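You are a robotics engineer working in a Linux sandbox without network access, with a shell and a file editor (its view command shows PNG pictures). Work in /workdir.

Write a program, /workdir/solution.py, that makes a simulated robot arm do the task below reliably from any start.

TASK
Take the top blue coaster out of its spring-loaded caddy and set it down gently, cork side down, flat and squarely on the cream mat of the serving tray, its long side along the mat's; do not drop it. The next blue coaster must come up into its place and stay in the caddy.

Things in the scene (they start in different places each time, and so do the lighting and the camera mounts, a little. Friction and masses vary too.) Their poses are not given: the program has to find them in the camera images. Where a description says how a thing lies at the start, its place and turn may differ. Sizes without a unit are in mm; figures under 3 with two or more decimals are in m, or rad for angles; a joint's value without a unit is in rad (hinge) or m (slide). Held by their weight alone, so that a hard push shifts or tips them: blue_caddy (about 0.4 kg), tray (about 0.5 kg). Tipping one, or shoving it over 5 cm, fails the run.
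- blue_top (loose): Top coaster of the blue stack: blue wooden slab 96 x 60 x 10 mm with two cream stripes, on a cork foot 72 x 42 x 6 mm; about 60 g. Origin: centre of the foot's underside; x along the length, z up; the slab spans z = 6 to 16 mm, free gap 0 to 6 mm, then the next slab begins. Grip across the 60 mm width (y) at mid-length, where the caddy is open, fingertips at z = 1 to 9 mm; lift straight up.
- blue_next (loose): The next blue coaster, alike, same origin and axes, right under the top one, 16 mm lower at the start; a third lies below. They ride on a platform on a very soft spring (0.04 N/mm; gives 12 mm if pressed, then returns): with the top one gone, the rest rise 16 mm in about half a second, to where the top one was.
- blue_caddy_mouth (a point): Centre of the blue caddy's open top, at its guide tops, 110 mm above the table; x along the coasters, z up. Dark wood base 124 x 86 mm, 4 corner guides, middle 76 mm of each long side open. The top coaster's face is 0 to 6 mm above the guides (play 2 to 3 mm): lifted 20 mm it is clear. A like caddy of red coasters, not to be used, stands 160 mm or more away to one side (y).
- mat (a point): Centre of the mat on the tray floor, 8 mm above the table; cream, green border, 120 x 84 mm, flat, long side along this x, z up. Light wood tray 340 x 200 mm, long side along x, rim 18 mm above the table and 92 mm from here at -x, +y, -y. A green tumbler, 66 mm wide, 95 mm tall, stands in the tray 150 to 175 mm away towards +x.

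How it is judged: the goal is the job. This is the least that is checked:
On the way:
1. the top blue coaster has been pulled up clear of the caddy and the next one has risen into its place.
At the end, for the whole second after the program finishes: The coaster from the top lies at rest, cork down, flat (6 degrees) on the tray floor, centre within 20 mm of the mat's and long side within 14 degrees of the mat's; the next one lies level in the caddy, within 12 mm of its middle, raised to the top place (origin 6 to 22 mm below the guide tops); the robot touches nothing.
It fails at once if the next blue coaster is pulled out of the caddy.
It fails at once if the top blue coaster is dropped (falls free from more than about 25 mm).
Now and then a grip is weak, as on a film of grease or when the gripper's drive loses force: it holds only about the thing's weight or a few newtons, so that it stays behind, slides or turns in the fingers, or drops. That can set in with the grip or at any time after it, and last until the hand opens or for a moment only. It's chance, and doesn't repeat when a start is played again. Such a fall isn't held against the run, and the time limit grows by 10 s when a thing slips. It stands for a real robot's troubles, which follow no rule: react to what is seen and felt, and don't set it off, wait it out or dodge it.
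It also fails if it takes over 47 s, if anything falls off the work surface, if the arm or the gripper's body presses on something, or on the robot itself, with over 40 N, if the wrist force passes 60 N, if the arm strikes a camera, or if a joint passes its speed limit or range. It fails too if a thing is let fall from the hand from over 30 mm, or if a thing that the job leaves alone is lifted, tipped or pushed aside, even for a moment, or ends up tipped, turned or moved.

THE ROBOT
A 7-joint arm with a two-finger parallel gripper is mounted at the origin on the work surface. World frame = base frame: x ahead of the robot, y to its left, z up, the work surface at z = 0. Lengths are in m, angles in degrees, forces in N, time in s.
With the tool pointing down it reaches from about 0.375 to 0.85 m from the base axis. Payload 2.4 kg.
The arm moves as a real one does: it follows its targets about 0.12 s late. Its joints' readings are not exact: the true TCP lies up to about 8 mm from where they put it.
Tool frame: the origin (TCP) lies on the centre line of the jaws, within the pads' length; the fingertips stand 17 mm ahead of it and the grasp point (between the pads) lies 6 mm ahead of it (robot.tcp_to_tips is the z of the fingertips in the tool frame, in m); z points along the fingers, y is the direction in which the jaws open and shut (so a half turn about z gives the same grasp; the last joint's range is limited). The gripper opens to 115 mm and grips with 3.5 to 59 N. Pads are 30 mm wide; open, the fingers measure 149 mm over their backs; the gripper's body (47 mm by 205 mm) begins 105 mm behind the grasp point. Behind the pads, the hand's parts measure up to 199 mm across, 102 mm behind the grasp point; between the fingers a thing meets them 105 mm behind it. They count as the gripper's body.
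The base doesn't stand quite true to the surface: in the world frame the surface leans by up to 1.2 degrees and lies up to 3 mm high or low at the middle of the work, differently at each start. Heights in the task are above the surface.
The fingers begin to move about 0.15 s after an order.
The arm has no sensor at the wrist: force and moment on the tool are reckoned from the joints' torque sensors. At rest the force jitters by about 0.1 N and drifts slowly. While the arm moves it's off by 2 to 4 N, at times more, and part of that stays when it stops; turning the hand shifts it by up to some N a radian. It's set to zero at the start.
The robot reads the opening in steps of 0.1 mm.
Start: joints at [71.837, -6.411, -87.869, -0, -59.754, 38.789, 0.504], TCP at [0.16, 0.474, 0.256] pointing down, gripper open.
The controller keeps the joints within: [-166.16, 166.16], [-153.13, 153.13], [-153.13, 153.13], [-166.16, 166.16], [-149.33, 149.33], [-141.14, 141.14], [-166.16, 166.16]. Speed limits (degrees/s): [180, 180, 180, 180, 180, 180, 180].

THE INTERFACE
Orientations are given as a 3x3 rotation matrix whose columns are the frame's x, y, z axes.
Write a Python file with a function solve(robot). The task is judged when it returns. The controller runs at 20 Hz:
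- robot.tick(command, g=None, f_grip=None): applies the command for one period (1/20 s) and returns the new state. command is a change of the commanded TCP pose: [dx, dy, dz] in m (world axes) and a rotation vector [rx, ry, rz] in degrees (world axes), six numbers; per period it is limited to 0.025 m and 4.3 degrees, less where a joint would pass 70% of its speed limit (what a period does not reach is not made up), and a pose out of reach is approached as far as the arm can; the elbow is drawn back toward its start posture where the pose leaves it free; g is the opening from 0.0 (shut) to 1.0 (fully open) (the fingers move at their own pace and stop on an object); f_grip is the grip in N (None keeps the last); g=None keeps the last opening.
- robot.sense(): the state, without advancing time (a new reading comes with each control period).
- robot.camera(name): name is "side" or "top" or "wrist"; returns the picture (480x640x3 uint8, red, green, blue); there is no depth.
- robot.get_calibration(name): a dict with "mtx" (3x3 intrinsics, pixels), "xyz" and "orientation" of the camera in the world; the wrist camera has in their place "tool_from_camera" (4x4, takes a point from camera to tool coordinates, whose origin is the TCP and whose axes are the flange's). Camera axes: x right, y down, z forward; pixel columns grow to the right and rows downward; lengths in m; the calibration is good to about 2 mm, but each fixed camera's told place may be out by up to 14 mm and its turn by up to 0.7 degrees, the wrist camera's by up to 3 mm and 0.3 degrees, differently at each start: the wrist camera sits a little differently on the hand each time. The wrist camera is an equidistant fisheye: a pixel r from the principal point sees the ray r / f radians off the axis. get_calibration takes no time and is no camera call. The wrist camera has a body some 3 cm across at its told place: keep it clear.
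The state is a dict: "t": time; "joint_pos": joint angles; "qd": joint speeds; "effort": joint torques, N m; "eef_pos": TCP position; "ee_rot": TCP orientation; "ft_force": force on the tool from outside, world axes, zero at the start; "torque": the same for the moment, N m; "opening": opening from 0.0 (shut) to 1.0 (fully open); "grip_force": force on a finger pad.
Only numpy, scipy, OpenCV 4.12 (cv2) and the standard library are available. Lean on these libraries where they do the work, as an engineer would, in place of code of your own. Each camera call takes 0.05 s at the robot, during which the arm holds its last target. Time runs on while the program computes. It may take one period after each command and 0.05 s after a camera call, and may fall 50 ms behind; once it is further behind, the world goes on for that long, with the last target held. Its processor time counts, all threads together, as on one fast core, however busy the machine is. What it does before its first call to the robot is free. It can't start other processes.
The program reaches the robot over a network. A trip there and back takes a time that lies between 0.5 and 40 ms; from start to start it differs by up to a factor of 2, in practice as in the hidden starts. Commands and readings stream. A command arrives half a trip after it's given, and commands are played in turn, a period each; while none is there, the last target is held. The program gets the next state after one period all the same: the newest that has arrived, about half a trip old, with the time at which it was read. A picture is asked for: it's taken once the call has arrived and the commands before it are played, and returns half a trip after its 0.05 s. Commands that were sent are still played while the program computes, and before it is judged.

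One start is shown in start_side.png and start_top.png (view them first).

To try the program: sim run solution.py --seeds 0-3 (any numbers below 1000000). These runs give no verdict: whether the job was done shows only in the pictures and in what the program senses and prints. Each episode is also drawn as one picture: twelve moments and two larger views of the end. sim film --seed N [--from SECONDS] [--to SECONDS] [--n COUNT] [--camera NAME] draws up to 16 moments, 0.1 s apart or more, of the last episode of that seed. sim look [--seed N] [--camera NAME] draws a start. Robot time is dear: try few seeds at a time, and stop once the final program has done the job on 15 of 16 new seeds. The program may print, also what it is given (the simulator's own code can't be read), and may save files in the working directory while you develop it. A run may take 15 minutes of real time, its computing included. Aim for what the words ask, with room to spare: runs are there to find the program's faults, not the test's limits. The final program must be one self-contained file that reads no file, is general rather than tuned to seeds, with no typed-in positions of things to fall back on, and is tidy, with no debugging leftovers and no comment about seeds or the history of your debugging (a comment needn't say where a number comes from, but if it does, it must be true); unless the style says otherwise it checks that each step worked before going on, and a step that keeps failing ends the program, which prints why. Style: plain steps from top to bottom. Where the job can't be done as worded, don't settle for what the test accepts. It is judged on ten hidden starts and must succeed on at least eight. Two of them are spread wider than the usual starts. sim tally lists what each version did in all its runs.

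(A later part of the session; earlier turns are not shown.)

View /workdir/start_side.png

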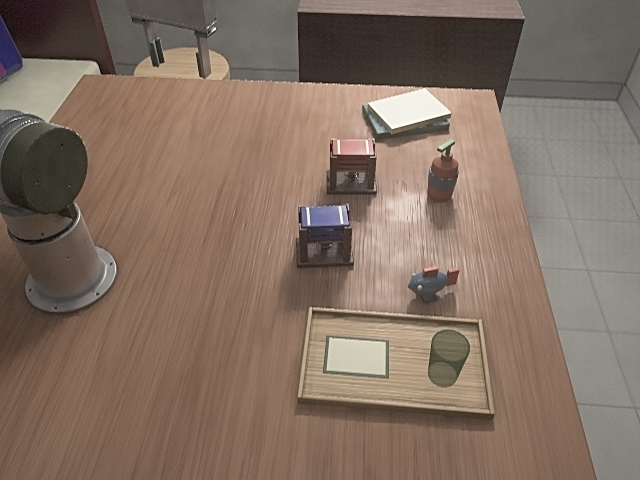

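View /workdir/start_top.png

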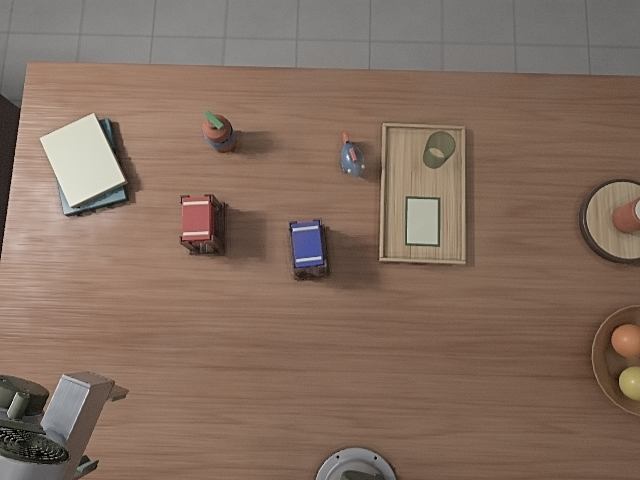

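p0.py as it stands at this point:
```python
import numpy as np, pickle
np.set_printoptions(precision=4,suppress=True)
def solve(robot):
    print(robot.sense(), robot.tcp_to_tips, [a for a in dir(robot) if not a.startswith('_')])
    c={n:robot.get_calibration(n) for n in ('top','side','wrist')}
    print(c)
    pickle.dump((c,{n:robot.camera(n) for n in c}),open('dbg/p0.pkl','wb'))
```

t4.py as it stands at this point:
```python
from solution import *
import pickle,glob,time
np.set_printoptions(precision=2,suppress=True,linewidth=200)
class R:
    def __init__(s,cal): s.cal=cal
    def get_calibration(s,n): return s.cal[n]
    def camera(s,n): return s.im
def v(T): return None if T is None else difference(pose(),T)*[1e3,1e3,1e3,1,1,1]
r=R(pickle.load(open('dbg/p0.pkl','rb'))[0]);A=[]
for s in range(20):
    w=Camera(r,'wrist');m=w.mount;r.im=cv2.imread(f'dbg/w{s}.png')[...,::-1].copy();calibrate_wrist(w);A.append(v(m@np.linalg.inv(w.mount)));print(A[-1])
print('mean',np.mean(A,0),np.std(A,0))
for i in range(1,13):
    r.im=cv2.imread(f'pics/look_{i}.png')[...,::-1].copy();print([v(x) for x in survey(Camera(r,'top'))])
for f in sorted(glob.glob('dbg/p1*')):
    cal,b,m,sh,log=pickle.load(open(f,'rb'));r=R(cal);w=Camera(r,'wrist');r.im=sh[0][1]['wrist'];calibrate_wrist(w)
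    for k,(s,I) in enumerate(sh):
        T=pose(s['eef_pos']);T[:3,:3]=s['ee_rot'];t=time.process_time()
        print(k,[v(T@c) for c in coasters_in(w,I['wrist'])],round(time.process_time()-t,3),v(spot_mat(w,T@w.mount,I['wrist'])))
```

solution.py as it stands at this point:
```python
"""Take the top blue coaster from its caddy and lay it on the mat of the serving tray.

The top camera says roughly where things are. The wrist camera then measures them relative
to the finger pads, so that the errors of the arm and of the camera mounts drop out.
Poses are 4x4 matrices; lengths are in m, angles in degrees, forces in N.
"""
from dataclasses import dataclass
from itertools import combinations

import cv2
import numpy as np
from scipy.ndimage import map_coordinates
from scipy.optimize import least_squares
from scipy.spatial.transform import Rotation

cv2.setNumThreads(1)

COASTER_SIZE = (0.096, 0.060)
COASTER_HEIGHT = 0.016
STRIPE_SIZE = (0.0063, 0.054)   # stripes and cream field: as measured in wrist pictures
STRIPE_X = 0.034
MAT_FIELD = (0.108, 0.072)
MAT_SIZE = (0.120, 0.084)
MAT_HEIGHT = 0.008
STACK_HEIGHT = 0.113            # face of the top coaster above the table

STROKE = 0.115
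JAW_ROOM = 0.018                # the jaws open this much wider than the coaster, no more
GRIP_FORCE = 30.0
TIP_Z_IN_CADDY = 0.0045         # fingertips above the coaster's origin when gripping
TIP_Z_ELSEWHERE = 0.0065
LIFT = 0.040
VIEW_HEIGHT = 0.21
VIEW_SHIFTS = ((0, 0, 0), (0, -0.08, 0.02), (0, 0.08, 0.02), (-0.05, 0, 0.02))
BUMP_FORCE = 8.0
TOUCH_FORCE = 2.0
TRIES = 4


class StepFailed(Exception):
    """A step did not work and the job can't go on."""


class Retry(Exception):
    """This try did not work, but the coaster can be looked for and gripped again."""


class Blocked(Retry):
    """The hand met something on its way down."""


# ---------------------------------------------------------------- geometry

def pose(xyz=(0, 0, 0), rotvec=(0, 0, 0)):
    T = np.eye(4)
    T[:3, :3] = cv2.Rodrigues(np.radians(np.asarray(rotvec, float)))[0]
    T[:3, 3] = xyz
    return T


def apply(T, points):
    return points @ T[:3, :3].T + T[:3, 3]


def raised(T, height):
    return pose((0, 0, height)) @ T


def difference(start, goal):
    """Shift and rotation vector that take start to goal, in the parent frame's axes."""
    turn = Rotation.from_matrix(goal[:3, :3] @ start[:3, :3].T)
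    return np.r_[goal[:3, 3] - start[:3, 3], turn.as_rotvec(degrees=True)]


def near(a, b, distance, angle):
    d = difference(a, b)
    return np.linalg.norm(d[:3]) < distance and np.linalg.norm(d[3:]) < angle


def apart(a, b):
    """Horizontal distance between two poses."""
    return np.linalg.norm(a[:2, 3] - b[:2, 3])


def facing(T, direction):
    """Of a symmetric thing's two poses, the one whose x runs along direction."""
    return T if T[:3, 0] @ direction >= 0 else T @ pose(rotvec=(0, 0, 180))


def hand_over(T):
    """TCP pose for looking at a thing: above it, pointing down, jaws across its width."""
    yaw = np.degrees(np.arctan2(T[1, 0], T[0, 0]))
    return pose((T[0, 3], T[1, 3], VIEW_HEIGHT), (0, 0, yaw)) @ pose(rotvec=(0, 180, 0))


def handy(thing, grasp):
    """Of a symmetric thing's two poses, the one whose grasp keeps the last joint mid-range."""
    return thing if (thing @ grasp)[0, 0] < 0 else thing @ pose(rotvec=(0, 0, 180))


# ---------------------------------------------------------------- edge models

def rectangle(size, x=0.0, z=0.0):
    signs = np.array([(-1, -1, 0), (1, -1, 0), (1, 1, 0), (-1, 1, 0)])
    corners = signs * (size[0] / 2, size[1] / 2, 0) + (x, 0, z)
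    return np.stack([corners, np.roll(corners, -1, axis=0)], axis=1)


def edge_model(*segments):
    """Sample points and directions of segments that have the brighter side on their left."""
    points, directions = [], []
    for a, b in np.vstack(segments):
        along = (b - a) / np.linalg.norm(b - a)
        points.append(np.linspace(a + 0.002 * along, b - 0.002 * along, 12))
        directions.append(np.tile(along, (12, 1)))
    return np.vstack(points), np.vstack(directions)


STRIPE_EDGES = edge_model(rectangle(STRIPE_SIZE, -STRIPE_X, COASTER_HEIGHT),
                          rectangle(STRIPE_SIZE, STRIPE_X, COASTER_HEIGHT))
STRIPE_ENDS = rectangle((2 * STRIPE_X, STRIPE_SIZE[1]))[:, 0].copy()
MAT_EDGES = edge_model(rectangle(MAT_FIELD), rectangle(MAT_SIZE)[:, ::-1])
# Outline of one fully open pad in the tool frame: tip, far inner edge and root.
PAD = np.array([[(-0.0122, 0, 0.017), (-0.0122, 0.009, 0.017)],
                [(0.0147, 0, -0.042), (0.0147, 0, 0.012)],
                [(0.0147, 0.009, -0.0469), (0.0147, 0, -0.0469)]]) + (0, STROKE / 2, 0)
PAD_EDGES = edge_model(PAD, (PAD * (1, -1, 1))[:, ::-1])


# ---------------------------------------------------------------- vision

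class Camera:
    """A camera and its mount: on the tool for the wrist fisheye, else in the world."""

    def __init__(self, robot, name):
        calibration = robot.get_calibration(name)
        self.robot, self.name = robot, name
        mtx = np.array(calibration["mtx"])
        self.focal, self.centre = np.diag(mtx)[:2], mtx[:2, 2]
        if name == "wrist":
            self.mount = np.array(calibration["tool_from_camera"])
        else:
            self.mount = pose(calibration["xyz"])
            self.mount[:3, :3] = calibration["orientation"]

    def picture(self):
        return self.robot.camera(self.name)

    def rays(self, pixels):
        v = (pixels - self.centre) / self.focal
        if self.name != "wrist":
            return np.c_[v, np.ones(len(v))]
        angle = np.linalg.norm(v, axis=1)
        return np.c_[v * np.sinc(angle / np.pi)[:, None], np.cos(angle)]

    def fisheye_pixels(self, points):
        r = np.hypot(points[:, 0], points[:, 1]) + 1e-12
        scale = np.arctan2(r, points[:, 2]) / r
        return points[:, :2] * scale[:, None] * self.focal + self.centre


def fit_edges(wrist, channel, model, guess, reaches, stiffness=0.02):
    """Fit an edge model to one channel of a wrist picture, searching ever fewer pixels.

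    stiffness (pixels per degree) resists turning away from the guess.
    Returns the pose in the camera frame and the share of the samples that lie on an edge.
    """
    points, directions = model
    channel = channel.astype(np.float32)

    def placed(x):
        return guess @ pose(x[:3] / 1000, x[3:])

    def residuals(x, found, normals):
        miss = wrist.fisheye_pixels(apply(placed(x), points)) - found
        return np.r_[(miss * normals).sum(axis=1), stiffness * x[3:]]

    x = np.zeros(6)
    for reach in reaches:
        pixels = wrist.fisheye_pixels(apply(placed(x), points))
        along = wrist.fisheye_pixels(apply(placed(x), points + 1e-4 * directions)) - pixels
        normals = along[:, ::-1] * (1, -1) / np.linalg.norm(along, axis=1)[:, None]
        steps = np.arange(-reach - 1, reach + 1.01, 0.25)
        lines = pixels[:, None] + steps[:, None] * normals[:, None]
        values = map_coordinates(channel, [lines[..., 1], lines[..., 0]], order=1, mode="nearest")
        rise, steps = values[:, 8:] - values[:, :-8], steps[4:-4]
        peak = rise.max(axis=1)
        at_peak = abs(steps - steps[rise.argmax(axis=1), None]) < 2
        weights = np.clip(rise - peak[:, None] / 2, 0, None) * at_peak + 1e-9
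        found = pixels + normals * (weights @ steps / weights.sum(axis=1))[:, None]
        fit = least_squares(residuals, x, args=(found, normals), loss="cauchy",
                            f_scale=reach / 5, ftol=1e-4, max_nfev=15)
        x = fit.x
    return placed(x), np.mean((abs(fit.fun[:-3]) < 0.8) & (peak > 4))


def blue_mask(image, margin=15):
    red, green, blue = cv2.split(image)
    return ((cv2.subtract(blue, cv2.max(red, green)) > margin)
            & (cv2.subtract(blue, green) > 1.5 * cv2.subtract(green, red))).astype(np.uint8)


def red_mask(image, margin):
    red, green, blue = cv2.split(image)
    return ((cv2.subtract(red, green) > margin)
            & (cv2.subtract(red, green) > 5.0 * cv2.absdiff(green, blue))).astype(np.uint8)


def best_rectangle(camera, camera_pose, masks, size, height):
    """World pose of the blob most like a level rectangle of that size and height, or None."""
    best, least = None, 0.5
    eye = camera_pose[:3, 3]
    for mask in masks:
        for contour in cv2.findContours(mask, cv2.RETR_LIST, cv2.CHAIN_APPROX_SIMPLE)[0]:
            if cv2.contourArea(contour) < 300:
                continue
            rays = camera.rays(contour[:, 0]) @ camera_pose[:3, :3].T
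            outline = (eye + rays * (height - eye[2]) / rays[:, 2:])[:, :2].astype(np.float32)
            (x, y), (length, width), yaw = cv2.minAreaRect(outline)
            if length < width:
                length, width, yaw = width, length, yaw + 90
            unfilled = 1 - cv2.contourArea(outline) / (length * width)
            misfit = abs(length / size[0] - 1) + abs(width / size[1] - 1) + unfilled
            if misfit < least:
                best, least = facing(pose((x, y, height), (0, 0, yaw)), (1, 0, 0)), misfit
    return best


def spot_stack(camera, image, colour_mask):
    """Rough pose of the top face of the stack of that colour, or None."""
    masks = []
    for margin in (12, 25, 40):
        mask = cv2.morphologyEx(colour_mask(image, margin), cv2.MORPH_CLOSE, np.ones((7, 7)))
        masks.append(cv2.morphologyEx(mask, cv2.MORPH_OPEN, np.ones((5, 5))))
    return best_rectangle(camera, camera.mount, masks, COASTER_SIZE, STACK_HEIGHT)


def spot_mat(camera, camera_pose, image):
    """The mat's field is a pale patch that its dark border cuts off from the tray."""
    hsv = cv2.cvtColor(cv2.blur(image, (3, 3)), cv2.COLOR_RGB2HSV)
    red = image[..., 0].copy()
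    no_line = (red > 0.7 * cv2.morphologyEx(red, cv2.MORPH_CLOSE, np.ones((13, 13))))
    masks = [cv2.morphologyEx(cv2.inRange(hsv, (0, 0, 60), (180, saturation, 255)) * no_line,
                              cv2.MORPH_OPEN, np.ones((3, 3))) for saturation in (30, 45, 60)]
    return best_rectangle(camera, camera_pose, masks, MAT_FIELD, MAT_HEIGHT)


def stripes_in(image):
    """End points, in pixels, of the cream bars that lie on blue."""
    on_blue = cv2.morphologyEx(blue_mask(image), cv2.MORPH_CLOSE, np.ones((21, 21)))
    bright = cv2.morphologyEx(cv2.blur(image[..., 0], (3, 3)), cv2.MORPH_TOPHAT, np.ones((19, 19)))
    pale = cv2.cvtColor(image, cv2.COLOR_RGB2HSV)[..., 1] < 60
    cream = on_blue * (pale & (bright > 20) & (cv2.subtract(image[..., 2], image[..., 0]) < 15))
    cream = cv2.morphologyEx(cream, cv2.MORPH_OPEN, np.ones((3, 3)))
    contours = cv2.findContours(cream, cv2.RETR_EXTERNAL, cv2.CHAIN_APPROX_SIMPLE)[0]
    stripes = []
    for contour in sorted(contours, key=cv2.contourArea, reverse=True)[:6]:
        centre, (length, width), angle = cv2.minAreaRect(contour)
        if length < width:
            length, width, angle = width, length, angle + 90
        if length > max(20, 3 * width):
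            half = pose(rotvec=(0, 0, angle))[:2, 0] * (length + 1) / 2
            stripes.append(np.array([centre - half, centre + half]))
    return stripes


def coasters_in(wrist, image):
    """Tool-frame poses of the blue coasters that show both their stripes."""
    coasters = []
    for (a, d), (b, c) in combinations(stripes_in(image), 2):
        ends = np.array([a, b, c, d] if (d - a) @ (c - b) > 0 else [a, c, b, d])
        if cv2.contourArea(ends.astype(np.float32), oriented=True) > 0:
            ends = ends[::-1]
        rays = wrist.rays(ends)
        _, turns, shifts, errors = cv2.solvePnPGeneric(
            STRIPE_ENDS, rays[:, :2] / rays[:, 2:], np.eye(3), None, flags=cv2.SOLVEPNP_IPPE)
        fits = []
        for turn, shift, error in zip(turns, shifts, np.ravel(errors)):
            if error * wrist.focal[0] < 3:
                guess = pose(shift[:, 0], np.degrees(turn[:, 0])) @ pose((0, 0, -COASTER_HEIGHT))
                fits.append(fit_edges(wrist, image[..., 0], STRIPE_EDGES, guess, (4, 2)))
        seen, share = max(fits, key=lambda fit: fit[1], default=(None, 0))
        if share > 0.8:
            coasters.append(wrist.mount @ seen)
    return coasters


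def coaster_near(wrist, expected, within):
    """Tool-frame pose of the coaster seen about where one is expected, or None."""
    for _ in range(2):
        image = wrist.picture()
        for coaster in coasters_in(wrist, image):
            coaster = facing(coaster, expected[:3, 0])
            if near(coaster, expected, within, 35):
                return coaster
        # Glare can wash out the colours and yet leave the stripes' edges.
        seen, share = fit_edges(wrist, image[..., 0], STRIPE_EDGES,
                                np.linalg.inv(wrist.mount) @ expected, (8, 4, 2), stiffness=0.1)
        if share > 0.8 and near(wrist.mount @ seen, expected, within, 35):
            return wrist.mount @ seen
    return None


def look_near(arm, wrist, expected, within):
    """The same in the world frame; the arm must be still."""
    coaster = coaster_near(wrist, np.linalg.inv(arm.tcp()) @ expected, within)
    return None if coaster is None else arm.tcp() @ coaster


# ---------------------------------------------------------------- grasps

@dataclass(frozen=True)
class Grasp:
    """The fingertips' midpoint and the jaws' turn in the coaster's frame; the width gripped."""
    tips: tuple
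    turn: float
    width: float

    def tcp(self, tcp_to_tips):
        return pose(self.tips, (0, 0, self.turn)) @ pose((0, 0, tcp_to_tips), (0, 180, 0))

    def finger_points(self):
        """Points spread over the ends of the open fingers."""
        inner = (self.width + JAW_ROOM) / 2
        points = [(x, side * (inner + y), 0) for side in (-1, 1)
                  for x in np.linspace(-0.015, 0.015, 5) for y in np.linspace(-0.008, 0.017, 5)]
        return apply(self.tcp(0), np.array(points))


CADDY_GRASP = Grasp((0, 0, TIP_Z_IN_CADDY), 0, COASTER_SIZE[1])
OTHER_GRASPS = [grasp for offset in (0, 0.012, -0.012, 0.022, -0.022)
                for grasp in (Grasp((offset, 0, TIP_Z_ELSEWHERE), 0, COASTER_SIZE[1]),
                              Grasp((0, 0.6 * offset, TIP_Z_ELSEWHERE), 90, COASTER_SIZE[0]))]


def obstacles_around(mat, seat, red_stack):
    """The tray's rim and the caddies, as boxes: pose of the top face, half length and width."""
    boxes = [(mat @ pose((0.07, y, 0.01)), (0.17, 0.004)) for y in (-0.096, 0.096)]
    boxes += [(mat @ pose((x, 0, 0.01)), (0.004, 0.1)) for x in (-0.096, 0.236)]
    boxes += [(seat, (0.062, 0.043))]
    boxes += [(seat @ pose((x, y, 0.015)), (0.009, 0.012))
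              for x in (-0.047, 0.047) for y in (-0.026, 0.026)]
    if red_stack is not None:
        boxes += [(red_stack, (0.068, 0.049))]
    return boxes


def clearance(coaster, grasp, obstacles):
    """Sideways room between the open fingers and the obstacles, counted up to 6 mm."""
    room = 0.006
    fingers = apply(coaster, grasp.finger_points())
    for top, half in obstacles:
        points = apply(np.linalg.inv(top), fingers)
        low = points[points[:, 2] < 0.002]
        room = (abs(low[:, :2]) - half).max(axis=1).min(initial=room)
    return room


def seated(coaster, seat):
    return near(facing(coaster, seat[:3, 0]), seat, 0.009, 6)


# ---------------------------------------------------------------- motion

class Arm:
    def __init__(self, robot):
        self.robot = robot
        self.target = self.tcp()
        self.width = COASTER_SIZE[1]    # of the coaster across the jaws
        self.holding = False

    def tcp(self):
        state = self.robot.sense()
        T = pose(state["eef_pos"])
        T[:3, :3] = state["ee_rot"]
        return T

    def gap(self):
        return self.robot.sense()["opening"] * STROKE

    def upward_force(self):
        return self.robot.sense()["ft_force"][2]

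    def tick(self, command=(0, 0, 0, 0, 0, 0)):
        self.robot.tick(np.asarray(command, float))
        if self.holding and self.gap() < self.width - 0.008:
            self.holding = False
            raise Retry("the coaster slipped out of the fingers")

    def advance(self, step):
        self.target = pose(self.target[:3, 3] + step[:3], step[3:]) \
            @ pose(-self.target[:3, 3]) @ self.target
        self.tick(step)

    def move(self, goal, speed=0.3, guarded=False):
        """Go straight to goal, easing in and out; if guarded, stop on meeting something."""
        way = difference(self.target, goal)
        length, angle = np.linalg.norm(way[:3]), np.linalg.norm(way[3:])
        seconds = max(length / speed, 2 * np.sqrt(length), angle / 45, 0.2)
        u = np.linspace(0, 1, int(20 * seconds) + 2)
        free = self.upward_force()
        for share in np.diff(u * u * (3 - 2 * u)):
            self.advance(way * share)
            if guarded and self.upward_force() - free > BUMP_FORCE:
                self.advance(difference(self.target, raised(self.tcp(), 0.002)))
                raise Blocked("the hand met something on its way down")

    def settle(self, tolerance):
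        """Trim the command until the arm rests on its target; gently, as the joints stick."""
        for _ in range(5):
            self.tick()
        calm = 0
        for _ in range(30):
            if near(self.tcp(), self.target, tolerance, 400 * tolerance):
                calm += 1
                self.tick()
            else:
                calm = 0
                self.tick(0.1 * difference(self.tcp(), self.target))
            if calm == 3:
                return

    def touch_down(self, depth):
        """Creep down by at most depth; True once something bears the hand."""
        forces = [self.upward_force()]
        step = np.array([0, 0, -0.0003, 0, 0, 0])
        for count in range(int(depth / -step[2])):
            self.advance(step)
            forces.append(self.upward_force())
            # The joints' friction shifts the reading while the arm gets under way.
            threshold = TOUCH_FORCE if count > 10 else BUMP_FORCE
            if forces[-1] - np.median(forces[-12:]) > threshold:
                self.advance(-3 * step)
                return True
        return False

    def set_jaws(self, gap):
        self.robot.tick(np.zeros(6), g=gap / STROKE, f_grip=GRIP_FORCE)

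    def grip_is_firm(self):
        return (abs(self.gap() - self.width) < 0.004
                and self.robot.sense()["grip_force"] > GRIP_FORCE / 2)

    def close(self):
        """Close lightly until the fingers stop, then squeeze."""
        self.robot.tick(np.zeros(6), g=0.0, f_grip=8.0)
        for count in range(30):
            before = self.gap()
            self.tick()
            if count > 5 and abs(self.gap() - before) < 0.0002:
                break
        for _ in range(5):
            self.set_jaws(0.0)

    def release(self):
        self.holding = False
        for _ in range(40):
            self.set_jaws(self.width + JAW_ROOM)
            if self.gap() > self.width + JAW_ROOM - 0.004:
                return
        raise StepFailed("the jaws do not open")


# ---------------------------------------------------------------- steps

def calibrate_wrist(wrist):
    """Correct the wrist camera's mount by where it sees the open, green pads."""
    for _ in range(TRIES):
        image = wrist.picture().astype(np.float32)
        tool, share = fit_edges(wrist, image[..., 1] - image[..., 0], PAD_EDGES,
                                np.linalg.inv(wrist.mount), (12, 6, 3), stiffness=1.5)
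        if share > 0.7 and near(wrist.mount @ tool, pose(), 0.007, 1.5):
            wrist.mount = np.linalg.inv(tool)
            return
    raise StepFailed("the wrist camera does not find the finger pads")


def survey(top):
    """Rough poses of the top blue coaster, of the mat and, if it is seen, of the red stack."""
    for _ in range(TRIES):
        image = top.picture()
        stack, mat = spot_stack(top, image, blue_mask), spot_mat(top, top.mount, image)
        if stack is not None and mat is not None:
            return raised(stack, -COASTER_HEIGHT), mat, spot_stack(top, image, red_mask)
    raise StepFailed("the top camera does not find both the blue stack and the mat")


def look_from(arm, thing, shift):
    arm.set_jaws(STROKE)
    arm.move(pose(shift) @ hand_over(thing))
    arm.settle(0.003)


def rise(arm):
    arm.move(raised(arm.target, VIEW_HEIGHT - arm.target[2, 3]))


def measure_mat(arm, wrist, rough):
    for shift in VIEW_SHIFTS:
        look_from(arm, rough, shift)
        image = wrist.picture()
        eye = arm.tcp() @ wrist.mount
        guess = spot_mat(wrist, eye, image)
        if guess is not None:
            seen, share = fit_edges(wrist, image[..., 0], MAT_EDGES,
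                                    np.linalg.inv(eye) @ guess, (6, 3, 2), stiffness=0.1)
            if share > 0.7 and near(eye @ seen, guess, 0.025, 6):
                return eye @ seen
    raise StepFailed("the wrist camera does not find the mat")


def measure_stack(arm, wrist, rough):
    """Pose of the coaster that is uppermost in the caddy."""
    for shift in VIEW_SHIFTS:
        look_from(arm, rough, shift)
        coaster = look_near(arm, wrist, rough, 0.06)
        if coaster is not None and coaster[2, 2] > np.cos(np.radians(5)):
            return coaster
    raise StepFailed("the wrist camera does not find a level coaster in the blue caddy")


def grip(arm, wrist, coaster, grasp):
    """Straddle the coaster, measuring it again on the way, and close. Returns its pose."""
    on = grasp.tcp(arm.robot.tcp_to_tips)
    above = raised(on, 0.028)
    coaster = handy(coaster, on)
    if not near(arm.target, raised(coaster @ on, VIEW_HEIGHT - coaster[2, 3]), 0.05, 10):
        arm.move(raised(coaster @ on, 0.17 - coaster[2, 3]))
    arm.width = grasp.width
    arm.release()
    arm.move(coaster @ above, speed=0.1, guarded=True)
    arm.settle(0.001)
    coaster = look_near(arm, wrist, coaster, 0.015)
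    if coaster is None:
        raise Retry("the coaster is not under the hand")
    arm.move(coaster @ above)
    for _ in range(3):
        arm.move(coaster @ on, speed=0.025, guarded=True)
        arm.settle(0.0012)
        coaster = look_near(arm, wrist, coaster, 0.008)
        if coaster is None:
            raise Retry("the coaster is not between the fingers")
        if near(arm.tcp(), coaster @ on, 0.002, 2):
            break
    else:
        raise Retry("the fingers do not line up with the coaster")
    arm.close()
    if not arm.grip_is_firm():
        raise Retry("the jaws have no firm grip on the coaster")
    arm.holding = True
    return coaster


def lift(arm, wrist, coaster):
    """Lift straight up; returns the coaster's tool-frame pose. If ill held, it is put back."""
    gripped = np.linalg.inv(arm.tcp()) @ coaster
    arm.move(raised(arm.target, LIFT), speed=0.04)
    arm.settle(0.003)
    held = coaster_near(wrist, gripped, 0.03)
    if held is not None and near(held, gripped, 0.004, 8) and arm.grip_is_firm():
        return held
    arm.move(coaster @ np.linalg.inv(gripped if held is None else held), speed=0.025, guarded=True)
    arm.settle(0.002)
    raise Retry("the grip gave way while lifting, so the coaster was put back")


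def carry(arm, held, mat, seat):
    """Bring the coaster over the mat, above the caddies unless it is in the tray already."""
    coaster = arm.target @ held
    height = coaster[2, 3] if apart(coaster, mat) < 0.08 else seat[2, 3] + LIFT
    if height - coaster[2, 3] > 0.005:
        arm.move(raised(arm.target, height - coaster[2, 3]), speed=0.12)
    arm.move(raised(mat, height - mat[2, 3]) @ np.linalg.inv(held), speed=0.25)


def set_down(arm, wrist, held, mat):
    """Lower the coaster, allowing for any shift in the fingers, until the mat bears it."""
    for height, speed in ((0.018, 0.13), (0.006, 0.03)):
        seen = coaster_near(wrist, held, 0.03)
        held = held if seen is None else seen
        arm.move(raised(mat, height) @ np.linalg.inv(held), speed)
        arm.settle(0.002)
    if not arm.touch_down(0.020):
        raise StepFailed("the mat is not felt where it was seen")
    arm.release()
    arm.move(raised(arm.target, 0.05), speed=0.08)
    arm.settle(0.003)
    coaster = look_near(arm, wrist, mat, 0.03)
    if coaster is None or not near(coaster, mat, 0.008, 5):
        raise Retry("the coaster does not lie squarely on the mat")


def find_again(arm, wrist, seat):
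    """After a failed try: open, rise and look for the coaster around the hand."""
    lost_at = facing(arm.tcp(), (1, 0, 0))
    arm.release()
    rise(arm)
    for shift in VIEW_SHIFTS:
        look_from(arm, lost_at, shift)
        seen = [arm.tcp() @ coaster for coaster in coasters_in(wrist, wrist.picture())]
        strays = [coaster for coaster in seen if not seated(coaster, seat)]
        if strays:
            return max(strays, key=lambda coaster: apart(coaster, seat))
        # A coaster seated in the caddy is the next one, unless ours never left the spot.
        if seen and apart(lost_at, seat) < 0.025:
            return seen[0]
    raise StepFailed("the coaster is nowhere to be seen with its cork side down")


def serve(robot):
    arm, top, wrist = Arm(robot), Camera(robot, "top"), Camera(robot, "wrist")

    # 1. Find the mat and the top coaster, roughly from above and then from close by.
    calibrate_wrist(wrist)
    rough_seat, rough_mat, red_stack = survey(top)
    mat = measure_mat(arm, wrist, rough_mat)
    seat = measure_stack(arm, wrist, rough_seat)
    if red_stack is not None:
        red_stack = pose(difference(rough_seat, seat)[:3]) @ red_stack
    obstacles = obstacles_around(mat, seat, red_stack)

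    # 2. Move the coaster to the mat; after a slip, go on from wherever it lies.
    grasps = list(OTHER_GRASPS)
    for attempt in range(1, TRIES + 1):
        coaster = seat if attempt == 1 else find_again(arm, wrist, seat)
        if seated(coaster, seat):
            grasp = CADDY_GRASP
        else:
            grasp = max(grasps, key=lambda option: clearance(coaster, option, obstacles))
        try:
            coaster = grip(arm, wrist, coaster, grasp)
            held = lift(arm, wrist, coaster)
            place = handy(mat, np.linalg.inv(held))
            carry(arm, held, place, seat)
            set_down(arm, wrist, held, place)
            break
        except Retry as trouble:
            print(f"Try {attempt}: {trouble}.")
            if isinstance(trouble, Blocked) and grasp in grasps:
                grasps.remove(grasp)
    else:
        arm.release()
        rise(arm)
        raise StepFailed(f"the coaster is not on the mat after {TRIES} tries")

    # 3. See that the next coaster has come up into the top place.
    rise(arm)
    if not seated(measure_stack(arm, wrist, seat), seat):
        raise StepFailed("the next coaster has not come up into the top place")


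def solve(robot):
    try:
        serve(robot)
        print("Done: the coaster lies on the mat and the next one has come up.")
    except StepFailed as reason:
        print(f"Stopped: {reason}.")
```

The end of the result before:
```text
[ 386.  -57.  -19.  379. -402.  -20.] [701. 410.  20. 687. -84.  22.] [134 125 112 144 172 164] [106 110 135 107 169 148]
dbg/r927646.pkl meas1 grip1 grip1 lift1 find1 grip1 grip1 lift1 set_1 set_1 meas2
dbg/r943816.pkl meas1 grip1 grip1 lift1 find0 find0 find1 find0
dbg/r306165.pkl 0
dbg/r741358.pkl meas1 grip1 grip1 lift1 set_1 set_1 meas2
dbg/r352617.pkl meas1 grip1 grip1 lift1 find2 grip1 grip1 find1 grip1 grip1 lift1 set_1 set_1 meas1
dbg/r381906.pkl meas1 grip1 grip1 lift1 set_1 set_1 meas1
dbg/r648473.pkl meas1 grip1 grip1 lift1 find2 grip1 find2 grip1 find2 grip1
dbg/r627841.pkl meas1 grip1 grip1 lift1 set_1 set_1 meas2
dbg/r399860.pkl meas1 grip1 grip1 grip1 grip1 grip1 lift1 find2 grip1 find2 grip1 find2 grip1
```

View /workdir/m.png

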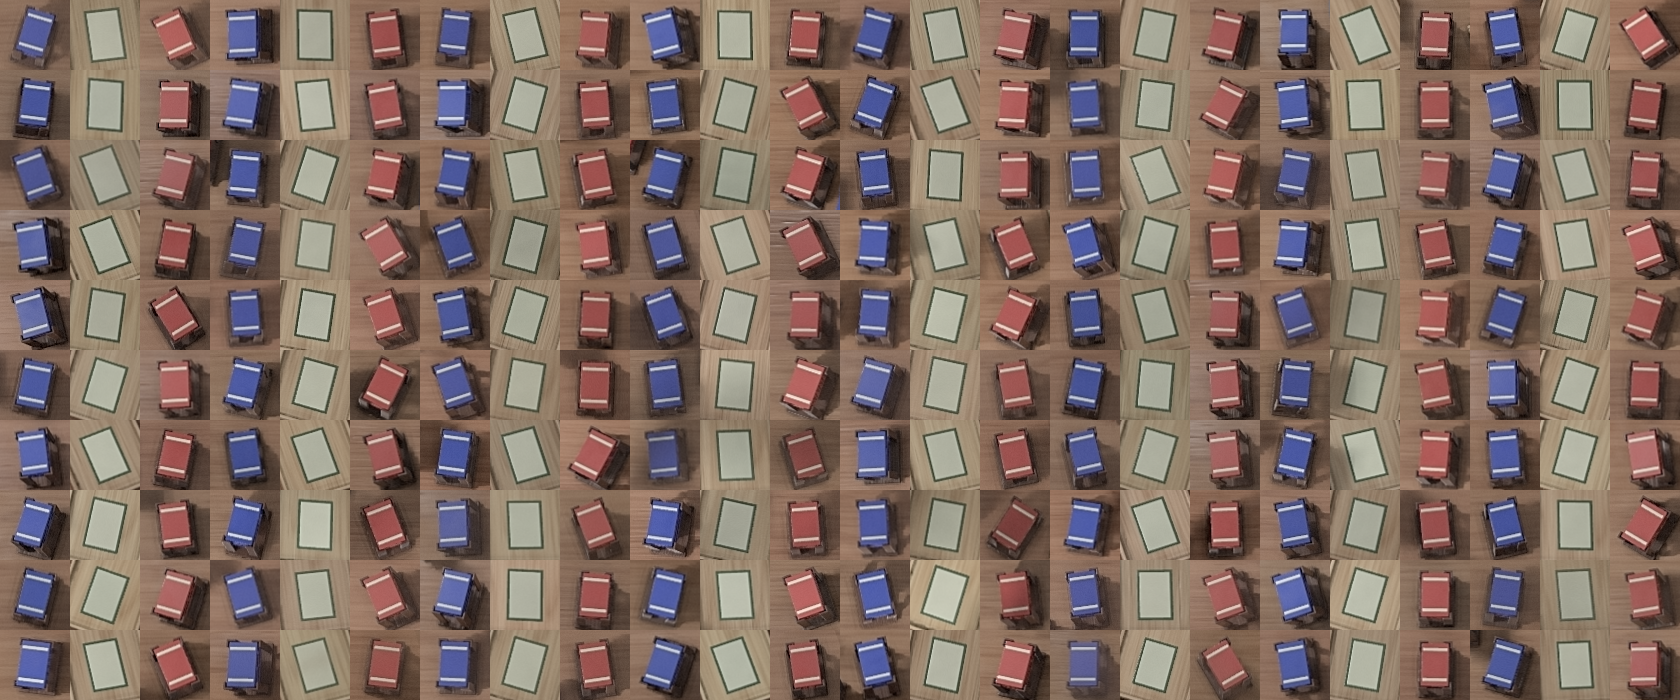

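```bash
cd /workdir; python3 - <<'E'
s=open('solution.py').read()
a="        strays = [coaster for"
s=s.replace(a,'''        if apart(lost_at, seat) > 0.08:
            seen = [coaster for coaster in seen if apart(coaster, seat) > 0.04]
'''+a)
open('solution.py','w').write(s)
s=open('inj.py').read()
open('inj.py','w').write('\n'+s[s.index("_st={"):])
E
for s in $(seq 100 179); do f=$(sim look --seed $s --camera wrist | awk '{print $2}'); mv $f dbg/w$s.png; done
cat > t7.py <<'E'
from solution import *
import pickle
np.set_printoptions(precision=2,suppress=True,linewidth=200)
class R:
    def __init__(s,cal): s.cal=cal
    def get_calibration(s,n): return s.cal[n]
w=Camera(R(pickle.load(open('dbg/p0.pkl','rb'))[0]),'wrist');A=[]
for s in range(100,180):
    im=cv2.imread(f'dbg/w{s}.png')[...,::-1].astype(np.float32)
    T,sh=fit_edges(w,im[...,1]-im[...,0],PAD_EDGES,np.linalg.inv(w.mount),(12,6,3),1.5)
    A.append(np.r_[s,sh,difference(pose(),w.mount@T)*[1e3,1e3,1e3,1,1,1],cv2.Laplacian(im[...,1],-1).std()])
A=np.array(A);print(A.min(0),A.max(0),A.mean(0),A[A[:,1].argsort()[:4]],A[A[:,-1].argsort()[:4]],sep='\n')
E
python3 t7.py; cat solution.py hooks.py inj.py > dev.py; sim run dev.py --seeds 4,6,9,10,11 | grep -v ' see '
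```

```text
[100.     0.99  -3.43  -2.94  -1.79  -0.48  -0.28  -0.27  12.95]
[179.     1.     2.71   3.8    3.87   0.36   0.66   0.37  19.59]
[139.5    1.    -0.61  -0.14   0.93  -0.02   0.03   0.03  14.26]
[[108.     0.99   1.57   0.32   2.26   0.17   0.05  -0.    14.07]
 [117.     0.99  -1.92  -0.38   2.9   -0.19   0.09   0.2   14.01]
 [158.     0.99   0.55  -1.71  -0.07   0.24   0.46  -0.03  14.44]
 [159.     0.99  -2.36   2.1    2.54   0.05   0.03   0.08  14.43]]
[[118.     1.    -0.8    0.94   1.57   0.13   0.1    0.13  12.95]
 [102.     1.    -1.78   0.25   3.09   0.25  -0.04  -0.2   12.98]
 [129.     1.     0.81   1.27   1.62   0.12   0.27  -0.05  13.  ]
 [104.     1.     0.9    0.48  -0.14  -0.07  -0.04   0.14  13.01]]
seed 4: ran (39.72 s, 0.07 s of it while the program computed)
  peaks (forces smoothed over 0.04 s; joint_speed as a share of its limit): {'wrist_N': 4.51, 'joint_speed': 0.46}
  printed:
    drop at 9
    3.8 measure_mat [ 476.4 -229.9   10.1   -0.8    1.6   -2.7]
    5.4 measure_stack 
    9.6 grip 
    11.1 lift 
    Try 1: the coaster slipped out of the fingers.
    13.9 find_again [560.9 -99.3   1.5   0.2   0.7 169.9]
    Try 2: the jaws have no firm grip on the coaster.
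    22.4 find_again [ 560.9 -100.8    0.6    4.2    2.6  169.8]
    27.0 grip 
    28.5 lift 
    30.1 carry 
    34.7 set_down 
    38.3 measure_stack 
    Done: the coaster lies on the mat and the next one has come up.
    dbg/r399860.pkl
seed 6: ran (18.67 s)
  peaks (forces smoothed over 0.04 s; joint_speed as a share of its limit): {'wrist_N': 3.27, 'joint_speed': 0.5}
  printed:
    drop at 14
    3.6 measure_mat [ 372.4 -301.1    9.9    0.5    1.   -19.8]
    5.3 measure_stack 
    9.4 grip 
    10.9 lift 
    Try 1: the coaster slipped out of the fingers.
    Stopped: the coaster is nowhere to be seen with its cork side down.
    dbg/r648473.pkl
seed 9: ran (35.62 s, 0.05 s of it while the program computed)
  peaks (forces smoothed over 0.04 s; joint_speed as a share of its limit): {'wrist_N': 4.64, 'joint_speed': 0.54}
  printed:
    drop at 9
    3.8 measure_mat [ 564.  -195.1    6.4   -1.1    1.7  -19.9]
    5.9 measure_stack 
    10.3 grip 
    11.8 lift 
    Try 1: the coaster slipped out of the fingers.
    14.5 find_again [ 597.9  171.3   -4.1   -0.5    0.8 -172.2]
    20.9 grip 
    22.4 lift 
    26.6 carry 
    31.5 set_down 
    34.3 measure_stack 
    Done: the coaster lies on the mat and the next one has come up.
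    dbg/r256324.pkl
seed 10: ran (29.11 s, 0.07 s of it while the program computed)
  peaks (forces smoothed over 0.04 s; joint_speed as a share of its limit): {'wrist_N': 3.32, 'joint_speed': 0.35}
  printed:
    drop at 20
    3.9 measure_mat [ 596.1 -180.     3.3    0.6    2.3    2.9]
    5.5 measure_stack 
    9.8 grip 
    11.3 lift 
    12.6 carry 
    Try 1: the coaster slipped out of the fingers.
    14.7 find_again [ 580.6 -195.3    4.     1.6   -1.1  170.6]
    19.4 grip 
    20.9 lift 
    21.2 carry 
    25.3 set_down 
    27.7 measure_stack 
    Done: the coaster lies on the mat and the next one has come up.
    dbg/r233551.pkl
seed 11: ran (30.52 s, 0.06 s of it while the program computed)
  peaks (forces smoothed over 0.04 s; joint_speed as a share of its limit): {'wrist_N': 5.31, 'joint_speed': 0.49}
  printed:
    drop at 11
    3.6 measure_mat [ 411.8 -325.9    4.5    0.1    0.4    6.5]
    5.4 measure_stack 
    9.6 grip 
    11.1 lift 
    Try 1: the coaster slipped out of the fingers.
    13.9 find_again [ 458.4 -131.4   -3.1   -1.5    0.1  166.5]
    18.6 grip 
    20.1 lift 
    21.8 carry 
    26.7 set_down 
    29.2 measure_stack 
    Done: the coaster lies on the mat and the next one has come up.
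    dbg/r278550.pkl
seed 4 drawn, picture: /workdir/pics/film_17_4.png
seed 6 drawn, picture: /workdir/pics/film_17_6.png
seed 9 drawn, picture: /workdir/pics/film_17_9.png
seed 10 drawn, picture: /workdir/pics/film_17_10.png
seed 11 drawn, picture: /workdir/pics/film_17_11.png
5 run
```

```bash
cd /workdir; python3 - <<'E'
import pickle,cv2,numpy as np
np.set_printoptions(precision=1,suppress=True,linewidth=200)
L=lambda f:pickle.load(open(f'dbg/r{f}.pkl','rb'))
log,p=L(648473);I=[x[3] for x in p if x[0]=='find_again'][:2]
log,p=L(399860);I+=[x[3] for x in p if x[0]=='grip' and 14<x[2]['t']<22][-1:]+[x[3] for x in p if x[0]=='set_down'][-1:]
cv2.imwrite('m.png',np.vstack([np.hstack(I[i:i+2]) for i in (0,2)])[...,::-1])
for l in [l for l in log if 19<l[2]['t']<20.8]: print(l[0],round(l[2]['t'],2),l[2]['eef_pos']*1e3,round(l[2]['opening']*115,1),round(l[2]['grip_force'],1))
E
```

View /workdir/m.png

```text
grip 19.02 [563.  -99.5  30.6] 113.9 0.0
grip 19.07 [562.9 -99.5  29.1] 113.9 0.0
grip 19.12 [562.8 -99.4  27.7] 113.9 0.0
grip 19.17 [562.8 -99.4  26.4] 113.9 0.0
grip 19.22 [562.7 -99.4  25.5] 113.9 0.0
grip 19.27 [562.7 -99.4  24.7] 113.9 0.0
grip 19.32 [562.7 -99.4  24.2] 113.9 0.0
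grip 19.37 [562.7 -99.4  24. ] 113.9 0.0
grip 19.42 [562.8 -99.4  24. ] 113.9 0.0
grip 19.47 [562.9 -99.5  24.1] 113.9 0.0
grip 19.52 [562.9 -99.5  24.1] 113.9 0.0
grip 19.57 [562.9 -99.4  24. ] 113.9 0.0
grip 19.62 [562.9 -99.4  24. ] 113.9 0.0
grip 19.67 [562.9 -99.5  24. ] 113.9 0.0
grip 19.77 [562.9 -99.6  24. ] 113.9 0.0
grip 19.82 [562.9 -99.6  24. ] 113.9 0.0
grip 19.88 [562.9 -99.6  24.1] 113.9 0.0
grip 19.93 [562.9 -99.6  24.1] 111.3 0.0
grip 19.98 [562.9 -99.6  24. ] 106.4 0.0
grip 20.02 [562.9 -99.6  24. ] 100.6 0.0
grip 20.07 [563.1 -99.7  24. ] 95.5 8.1
grip 20.12 [563.1 -99.7  24. ] 95.5 8.0
grip 20.18 [563.1 -99.7  24. ] 95.0 30.0
grip 20.23 [563.1 -99.7  24. ] 95.0 30.0
grip 20.27 [563.1 -99.7  24. ] 95.1 16.8
grip 20.32 [563.1 -99.7  24. ] 95.6 2.9
grip 20.38 [563.1 -99.6  24. ] 95.6 1.3
find_again 20.43 [563.1 -99.7  24. ] 95.6 1.2
find_again 20.48 [563.1 -99.6  23.8] 95.6 1.2
find_again 20.52 [563.  -99.6  23.8] 95.6 1.2
find_again 20.57 [562.9 -99.6  23.8] 98.4 0.0
find_again 20.62 [562.9 -99.6  23.7] 103.4 0.0
find_again 20.68 [562.9 -99.6  23.7] 109.1 0.0
find_again 20.73 [562.9 -99.6  23.7] 112.3 0.0
find_again 20.77 [562.9 -99.8  23.7] 113.4 0.0
```

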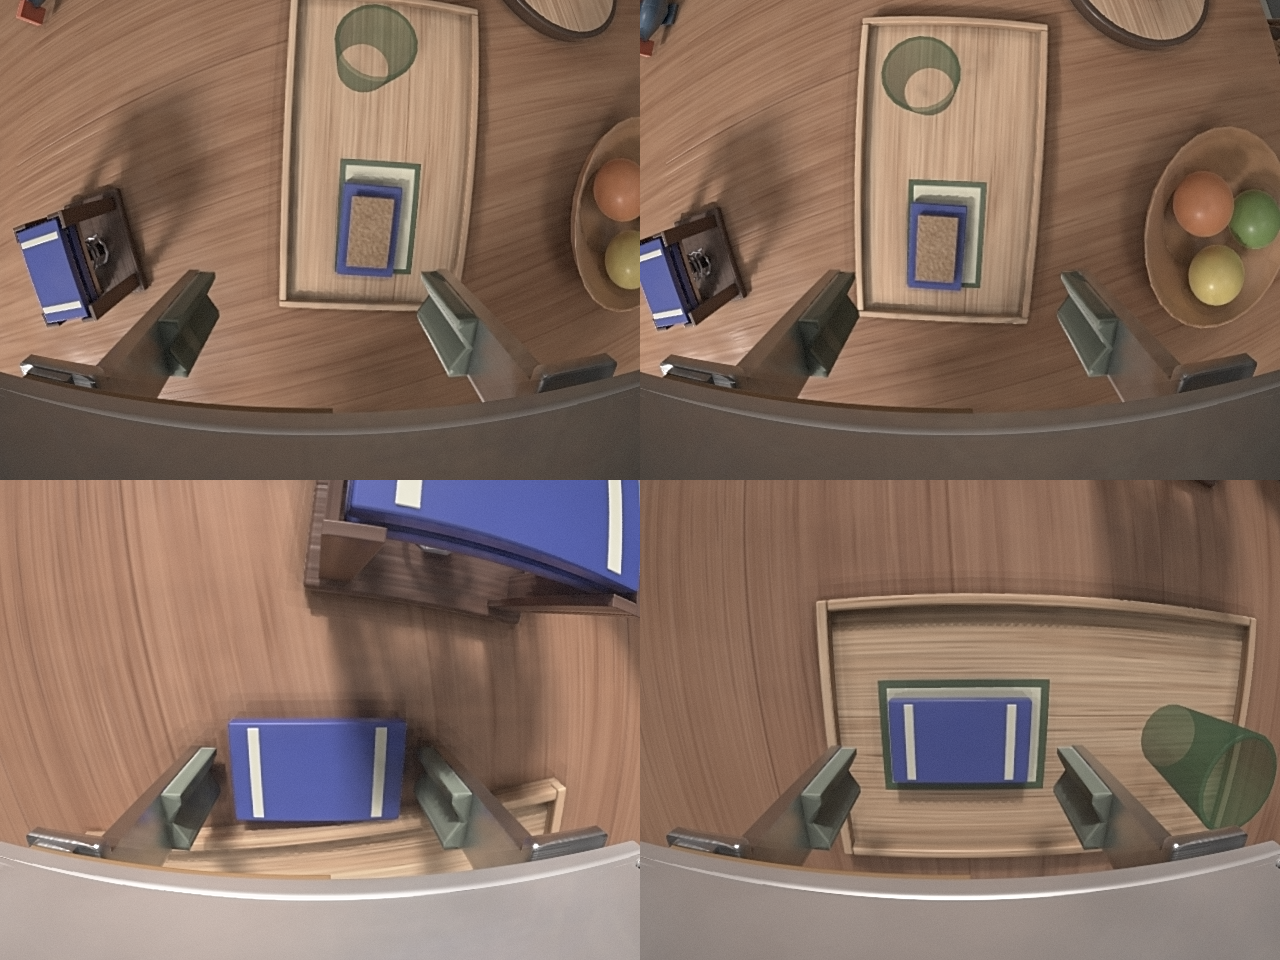

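```bash
cd /workdir; python3 - <<'E'
s=open('solution.py').read()
a=s.index("# Outline of one");b=s.index("PAD_EDGES =")
s=s[:a]+'''# Outline of one fully open pad as the wrist camera sees it: tip, far inner edge and root.
PAD = np.array([[(-0.0127, 0, 0.0177), (-0.0127, 0.009, 0.0177)],
                [(0.0142, 0, -0.0413), (0.0142, 0, 0.0127)],
                [(0.0142, 0.009, -0.0462), (0.0142, 0, -0.0462)]]) + (0, STROKE / 2, 0)
'''+s[b:]
s=s.replace("TIP_Z_IN_CADDY = 0.0045 ","TIP_Z_IN_CADDY = 0.005  ").replace("ELSEWHERE = 0.0065","ELSEWHERE = 0.007")
open('solution.py','w').write(s)
E
python3 t7.py | head -3; cat solution.py hooks.py > dev.py; sim run dev.py --seeds 151,134,110,177
```

```text
[100.     0.99  -2.93  -2.93  -2.51  -0.48  -0.28  -0.26  12.95]
[179.     1.     3.21   3.8    3.18   0.37   0.66   0.37  19.59]
[139.5    1.    -0.11  -0.14   0.23  -0.02   0.03   0.03  14.26]
seed 151: ran (28.13 s)
  peaks (forces smoothed over 0.04 s; joint_speed as a share of its limit): {'wrist_N': 3.87, 'joint_speed': 0.46}
  printed:
    3.6 measure_mat [ 414.8 -283.9    3.9   -1.    -0.8    4. ]
         see [398.1 245.9  90.1  -1.1  -1.4   8. ] tool [   4.9   -6.1 -121.5   -1.1   -1.2    4.3]
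    5.9 measure_stack 
         see [397.3 246.4  89.4  -1.5  -1.    8. ] tool [ -1.1   0.5 -51.   -0.3   0.6  -0.1]
         see [397.2 246.8  89.7  -1.3  -1.1   7.9] tool [  0.2  -0.3 -22.    0.2  -0.1  -0.1]
    Try 1: the jaws have no firm grip on the coaster.
    11.8 find_again [ 397.7  246.2   89.3    1.8   -1.8 -171.8]
         see [397.2 246.7  89.3  -1.4  -1.    8.3] tool [ -0.7   0.4 -50.5  -0.1   0.3   0.1]
         see [397.4 247.   89.9  -1.4  -1.2   8.3] tool [  0.3   0.  -21.7  -0.   -0.2   0. ]
    15.5 grip 
    17.0 lift 
    19.1 carry 
         see [ 415.2 -284.3    4.7   -0.8   -1.6    4. ] tool [  0.7   0.6 -75.3   0.3  -1.    0.3]
    23.8 set_down 
         see [397.5 246.1  87.6  -0.8  -0.6   7.8] tool [  -0.4    1.2 -122.7   -0.8   -0.5   -0.1]
    26.8 measure_stack 
    Done: the coaster lies on the mat and the next one has come up.
    dbg/r62276.pkl
seed 134: ran (28.22 s, 0.05 s of it while the program computed)
  peaks (forces smoothed over 0.04 s; joint_speed as a share of its limit): {'wrist_N': 2.86, 'joint_speed': 0.41}
  printed:
    3.9 measure_mat [ 487.  -226.7   -1.     0.8    2.1  -18.3]
         see [375.1 264.6  98.8  -0.2   0.9  11.3] tool [  -0.    12.4 -112.9   -0.1    1.1    0.8]
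    6.1 measure_stack 
         see [375.3 265.   98.9   0.3   1.2  11.3] tool [  0.5  -0.5 -50.    0.4   0.3  -0.1]
         see [375.4 265.3  99.   -0.1   0.9  11.4] tool [ -0.2   1.  -22.   -0.4  -0.3   0.2]
    Try 1: the jaws have no firm grip on the coaster.
    12.0 find_again [ 374.9  263.8   98.8   -1.4    0.6 -168.6]
         see [374.9 264.3  98.8  -0.1   1.   11.5] tool [ -0.2   0.8 -50.1  -0.5   0.2   0.1]
         see [375.2 264.7  99.1   0.1   1.   11.4] tool [  0.2   0.6 -21.8   0.2  -0.1  -0. ]
    15.7 grip 
    17.2 lift 
    19.2 carry 
         see [ 486.8 -227.2    0.1    0.4    1.2  -18.3] tool [  2.2  -0.2 -71.8   0.2  -0.9   0.1]
    23.9 set_down 
         see [375.2 264.5  96.9  -0.    1.   11.4] tool [   0.4    0.5 -113.3    0.1    1.     0.1]
    26.9 measure_stack 
    Done: the coaster lies on the mat and the next one has come up.
    dbg/r147262.pkl
seed 110: ran (30.82 s, 0.05 s of it while the program computed)
  peaks (forces smoothed over 0.04 s; joint_speed as a share of its limit): {'wrist_N': 4.23, 'joint_speed': 0.4}
  printed:
    4.1 measure_mat [ 550.6 -287.8    3.6    0.1    0.1  -17.4]
         see [522.4 429.8  92.9  -0.   -1.    0.1] tool [  21.8    2.6 -119.1    0.    -0.8    0.2]
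    7.0 measure_stack 
         see [522.4 430.3  93.3  -0.   -1.3   0.1] tool [ -0.2   0.1 -49.4  -0.   -0.3   0.1]
         see [522.4 430.5  92.9  -0.1  -0.9   0.2] tool [  0.6  -0.1 -22.3  -0.1   0.3   0. ]
    Try 1: the jaws have no firm grip on the coaster.
    13.1 find_again [ 522.6  430.    93.8    2.2   -0.3 -180. ]
         see [522.7 430.5  93.5  -0.3  -1.1   0.2] tool [  0.4  -0.  -50.5  -0.1   0.2   0.2]
         see [522.4 430.6  92.8  -0.2  -0.9   0.1] tool [  0.2  -0.2 -22.6   0.1   0.2  -0. ]
    16.8 grip 
    18.2 lift 
    21.1 carry 
         see [ 549.9 -287.8    4.6    1.    -1.1  -17.3] tool [  1.    0.3 -71.4   1.3  -1.2   0. ]
    25.8 set_down 
         see [522.5 430.   96.3   0.2  -1.3   0. ] tool [   0.9    0.8 -113.7    0.2   -1.4   -0. ]
    29.5 measure_stack 
    Done: the coaster lies on the mat and the next one has come up.
    dbg/r219546.pkl
seed 177: ran (22.62 s, 0.05 s of it while the program computed)
  peaks (forces smoothed over 0.04 s; joint_speed as a share of its limit): {'wrist_N': 2.73, 'joint_speed': 0.34}
  printed:
    3.9 measure_mat [ 613.8 -195.7   10.7   -0.6    0.3  -15.9]
         see [478.2 246.3  89.7  -1.2  -0.3   1.3] tool [ -12.9    2.3 -122.2   -1.2   -0.1    0.9]
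    6.0 measure_stack 
         see [478.5 246.4  89.8  -1.5  -0.3   1.5] tool [  0.1  -0.5 -50.3  -0.3   0.1   0.1]
         see [478.5 246.5  89.4  -1.4   0.    1.5] tool [  0.   -0.3 -22.7   0.1   0.3  -0. ]
    10.2 grip 
    11.7 lift 
    13.6 carry 
         see [ 613.5 -195.8   10.7   -1.3   -0.2  -15.8] tool [  0.3   0.2 -72.   -0.6  -0.2  -0. ]
    18.5 set_down 
         see [478.2 246.3  91.6  -1.2  -0.1   1.5] tool [   0.2    0.6 -118.7   -1.2   -0.1    0.2]
    21.3 measure_stack 
    Done: the coaster lies on the mat and the next one has come up.
    dbg/r953109.pkl
seed 110 drawn, picture: /workdir/pics/film_21_110.png
seed 134 drawn, picture: /workdir/pics/film_21_134.png
seed 151 drawn, picture: /workdir/pics/film_21_151.png
seed 177 drawn, picture: /workdir/pics/film_21_177.png
4 run
```

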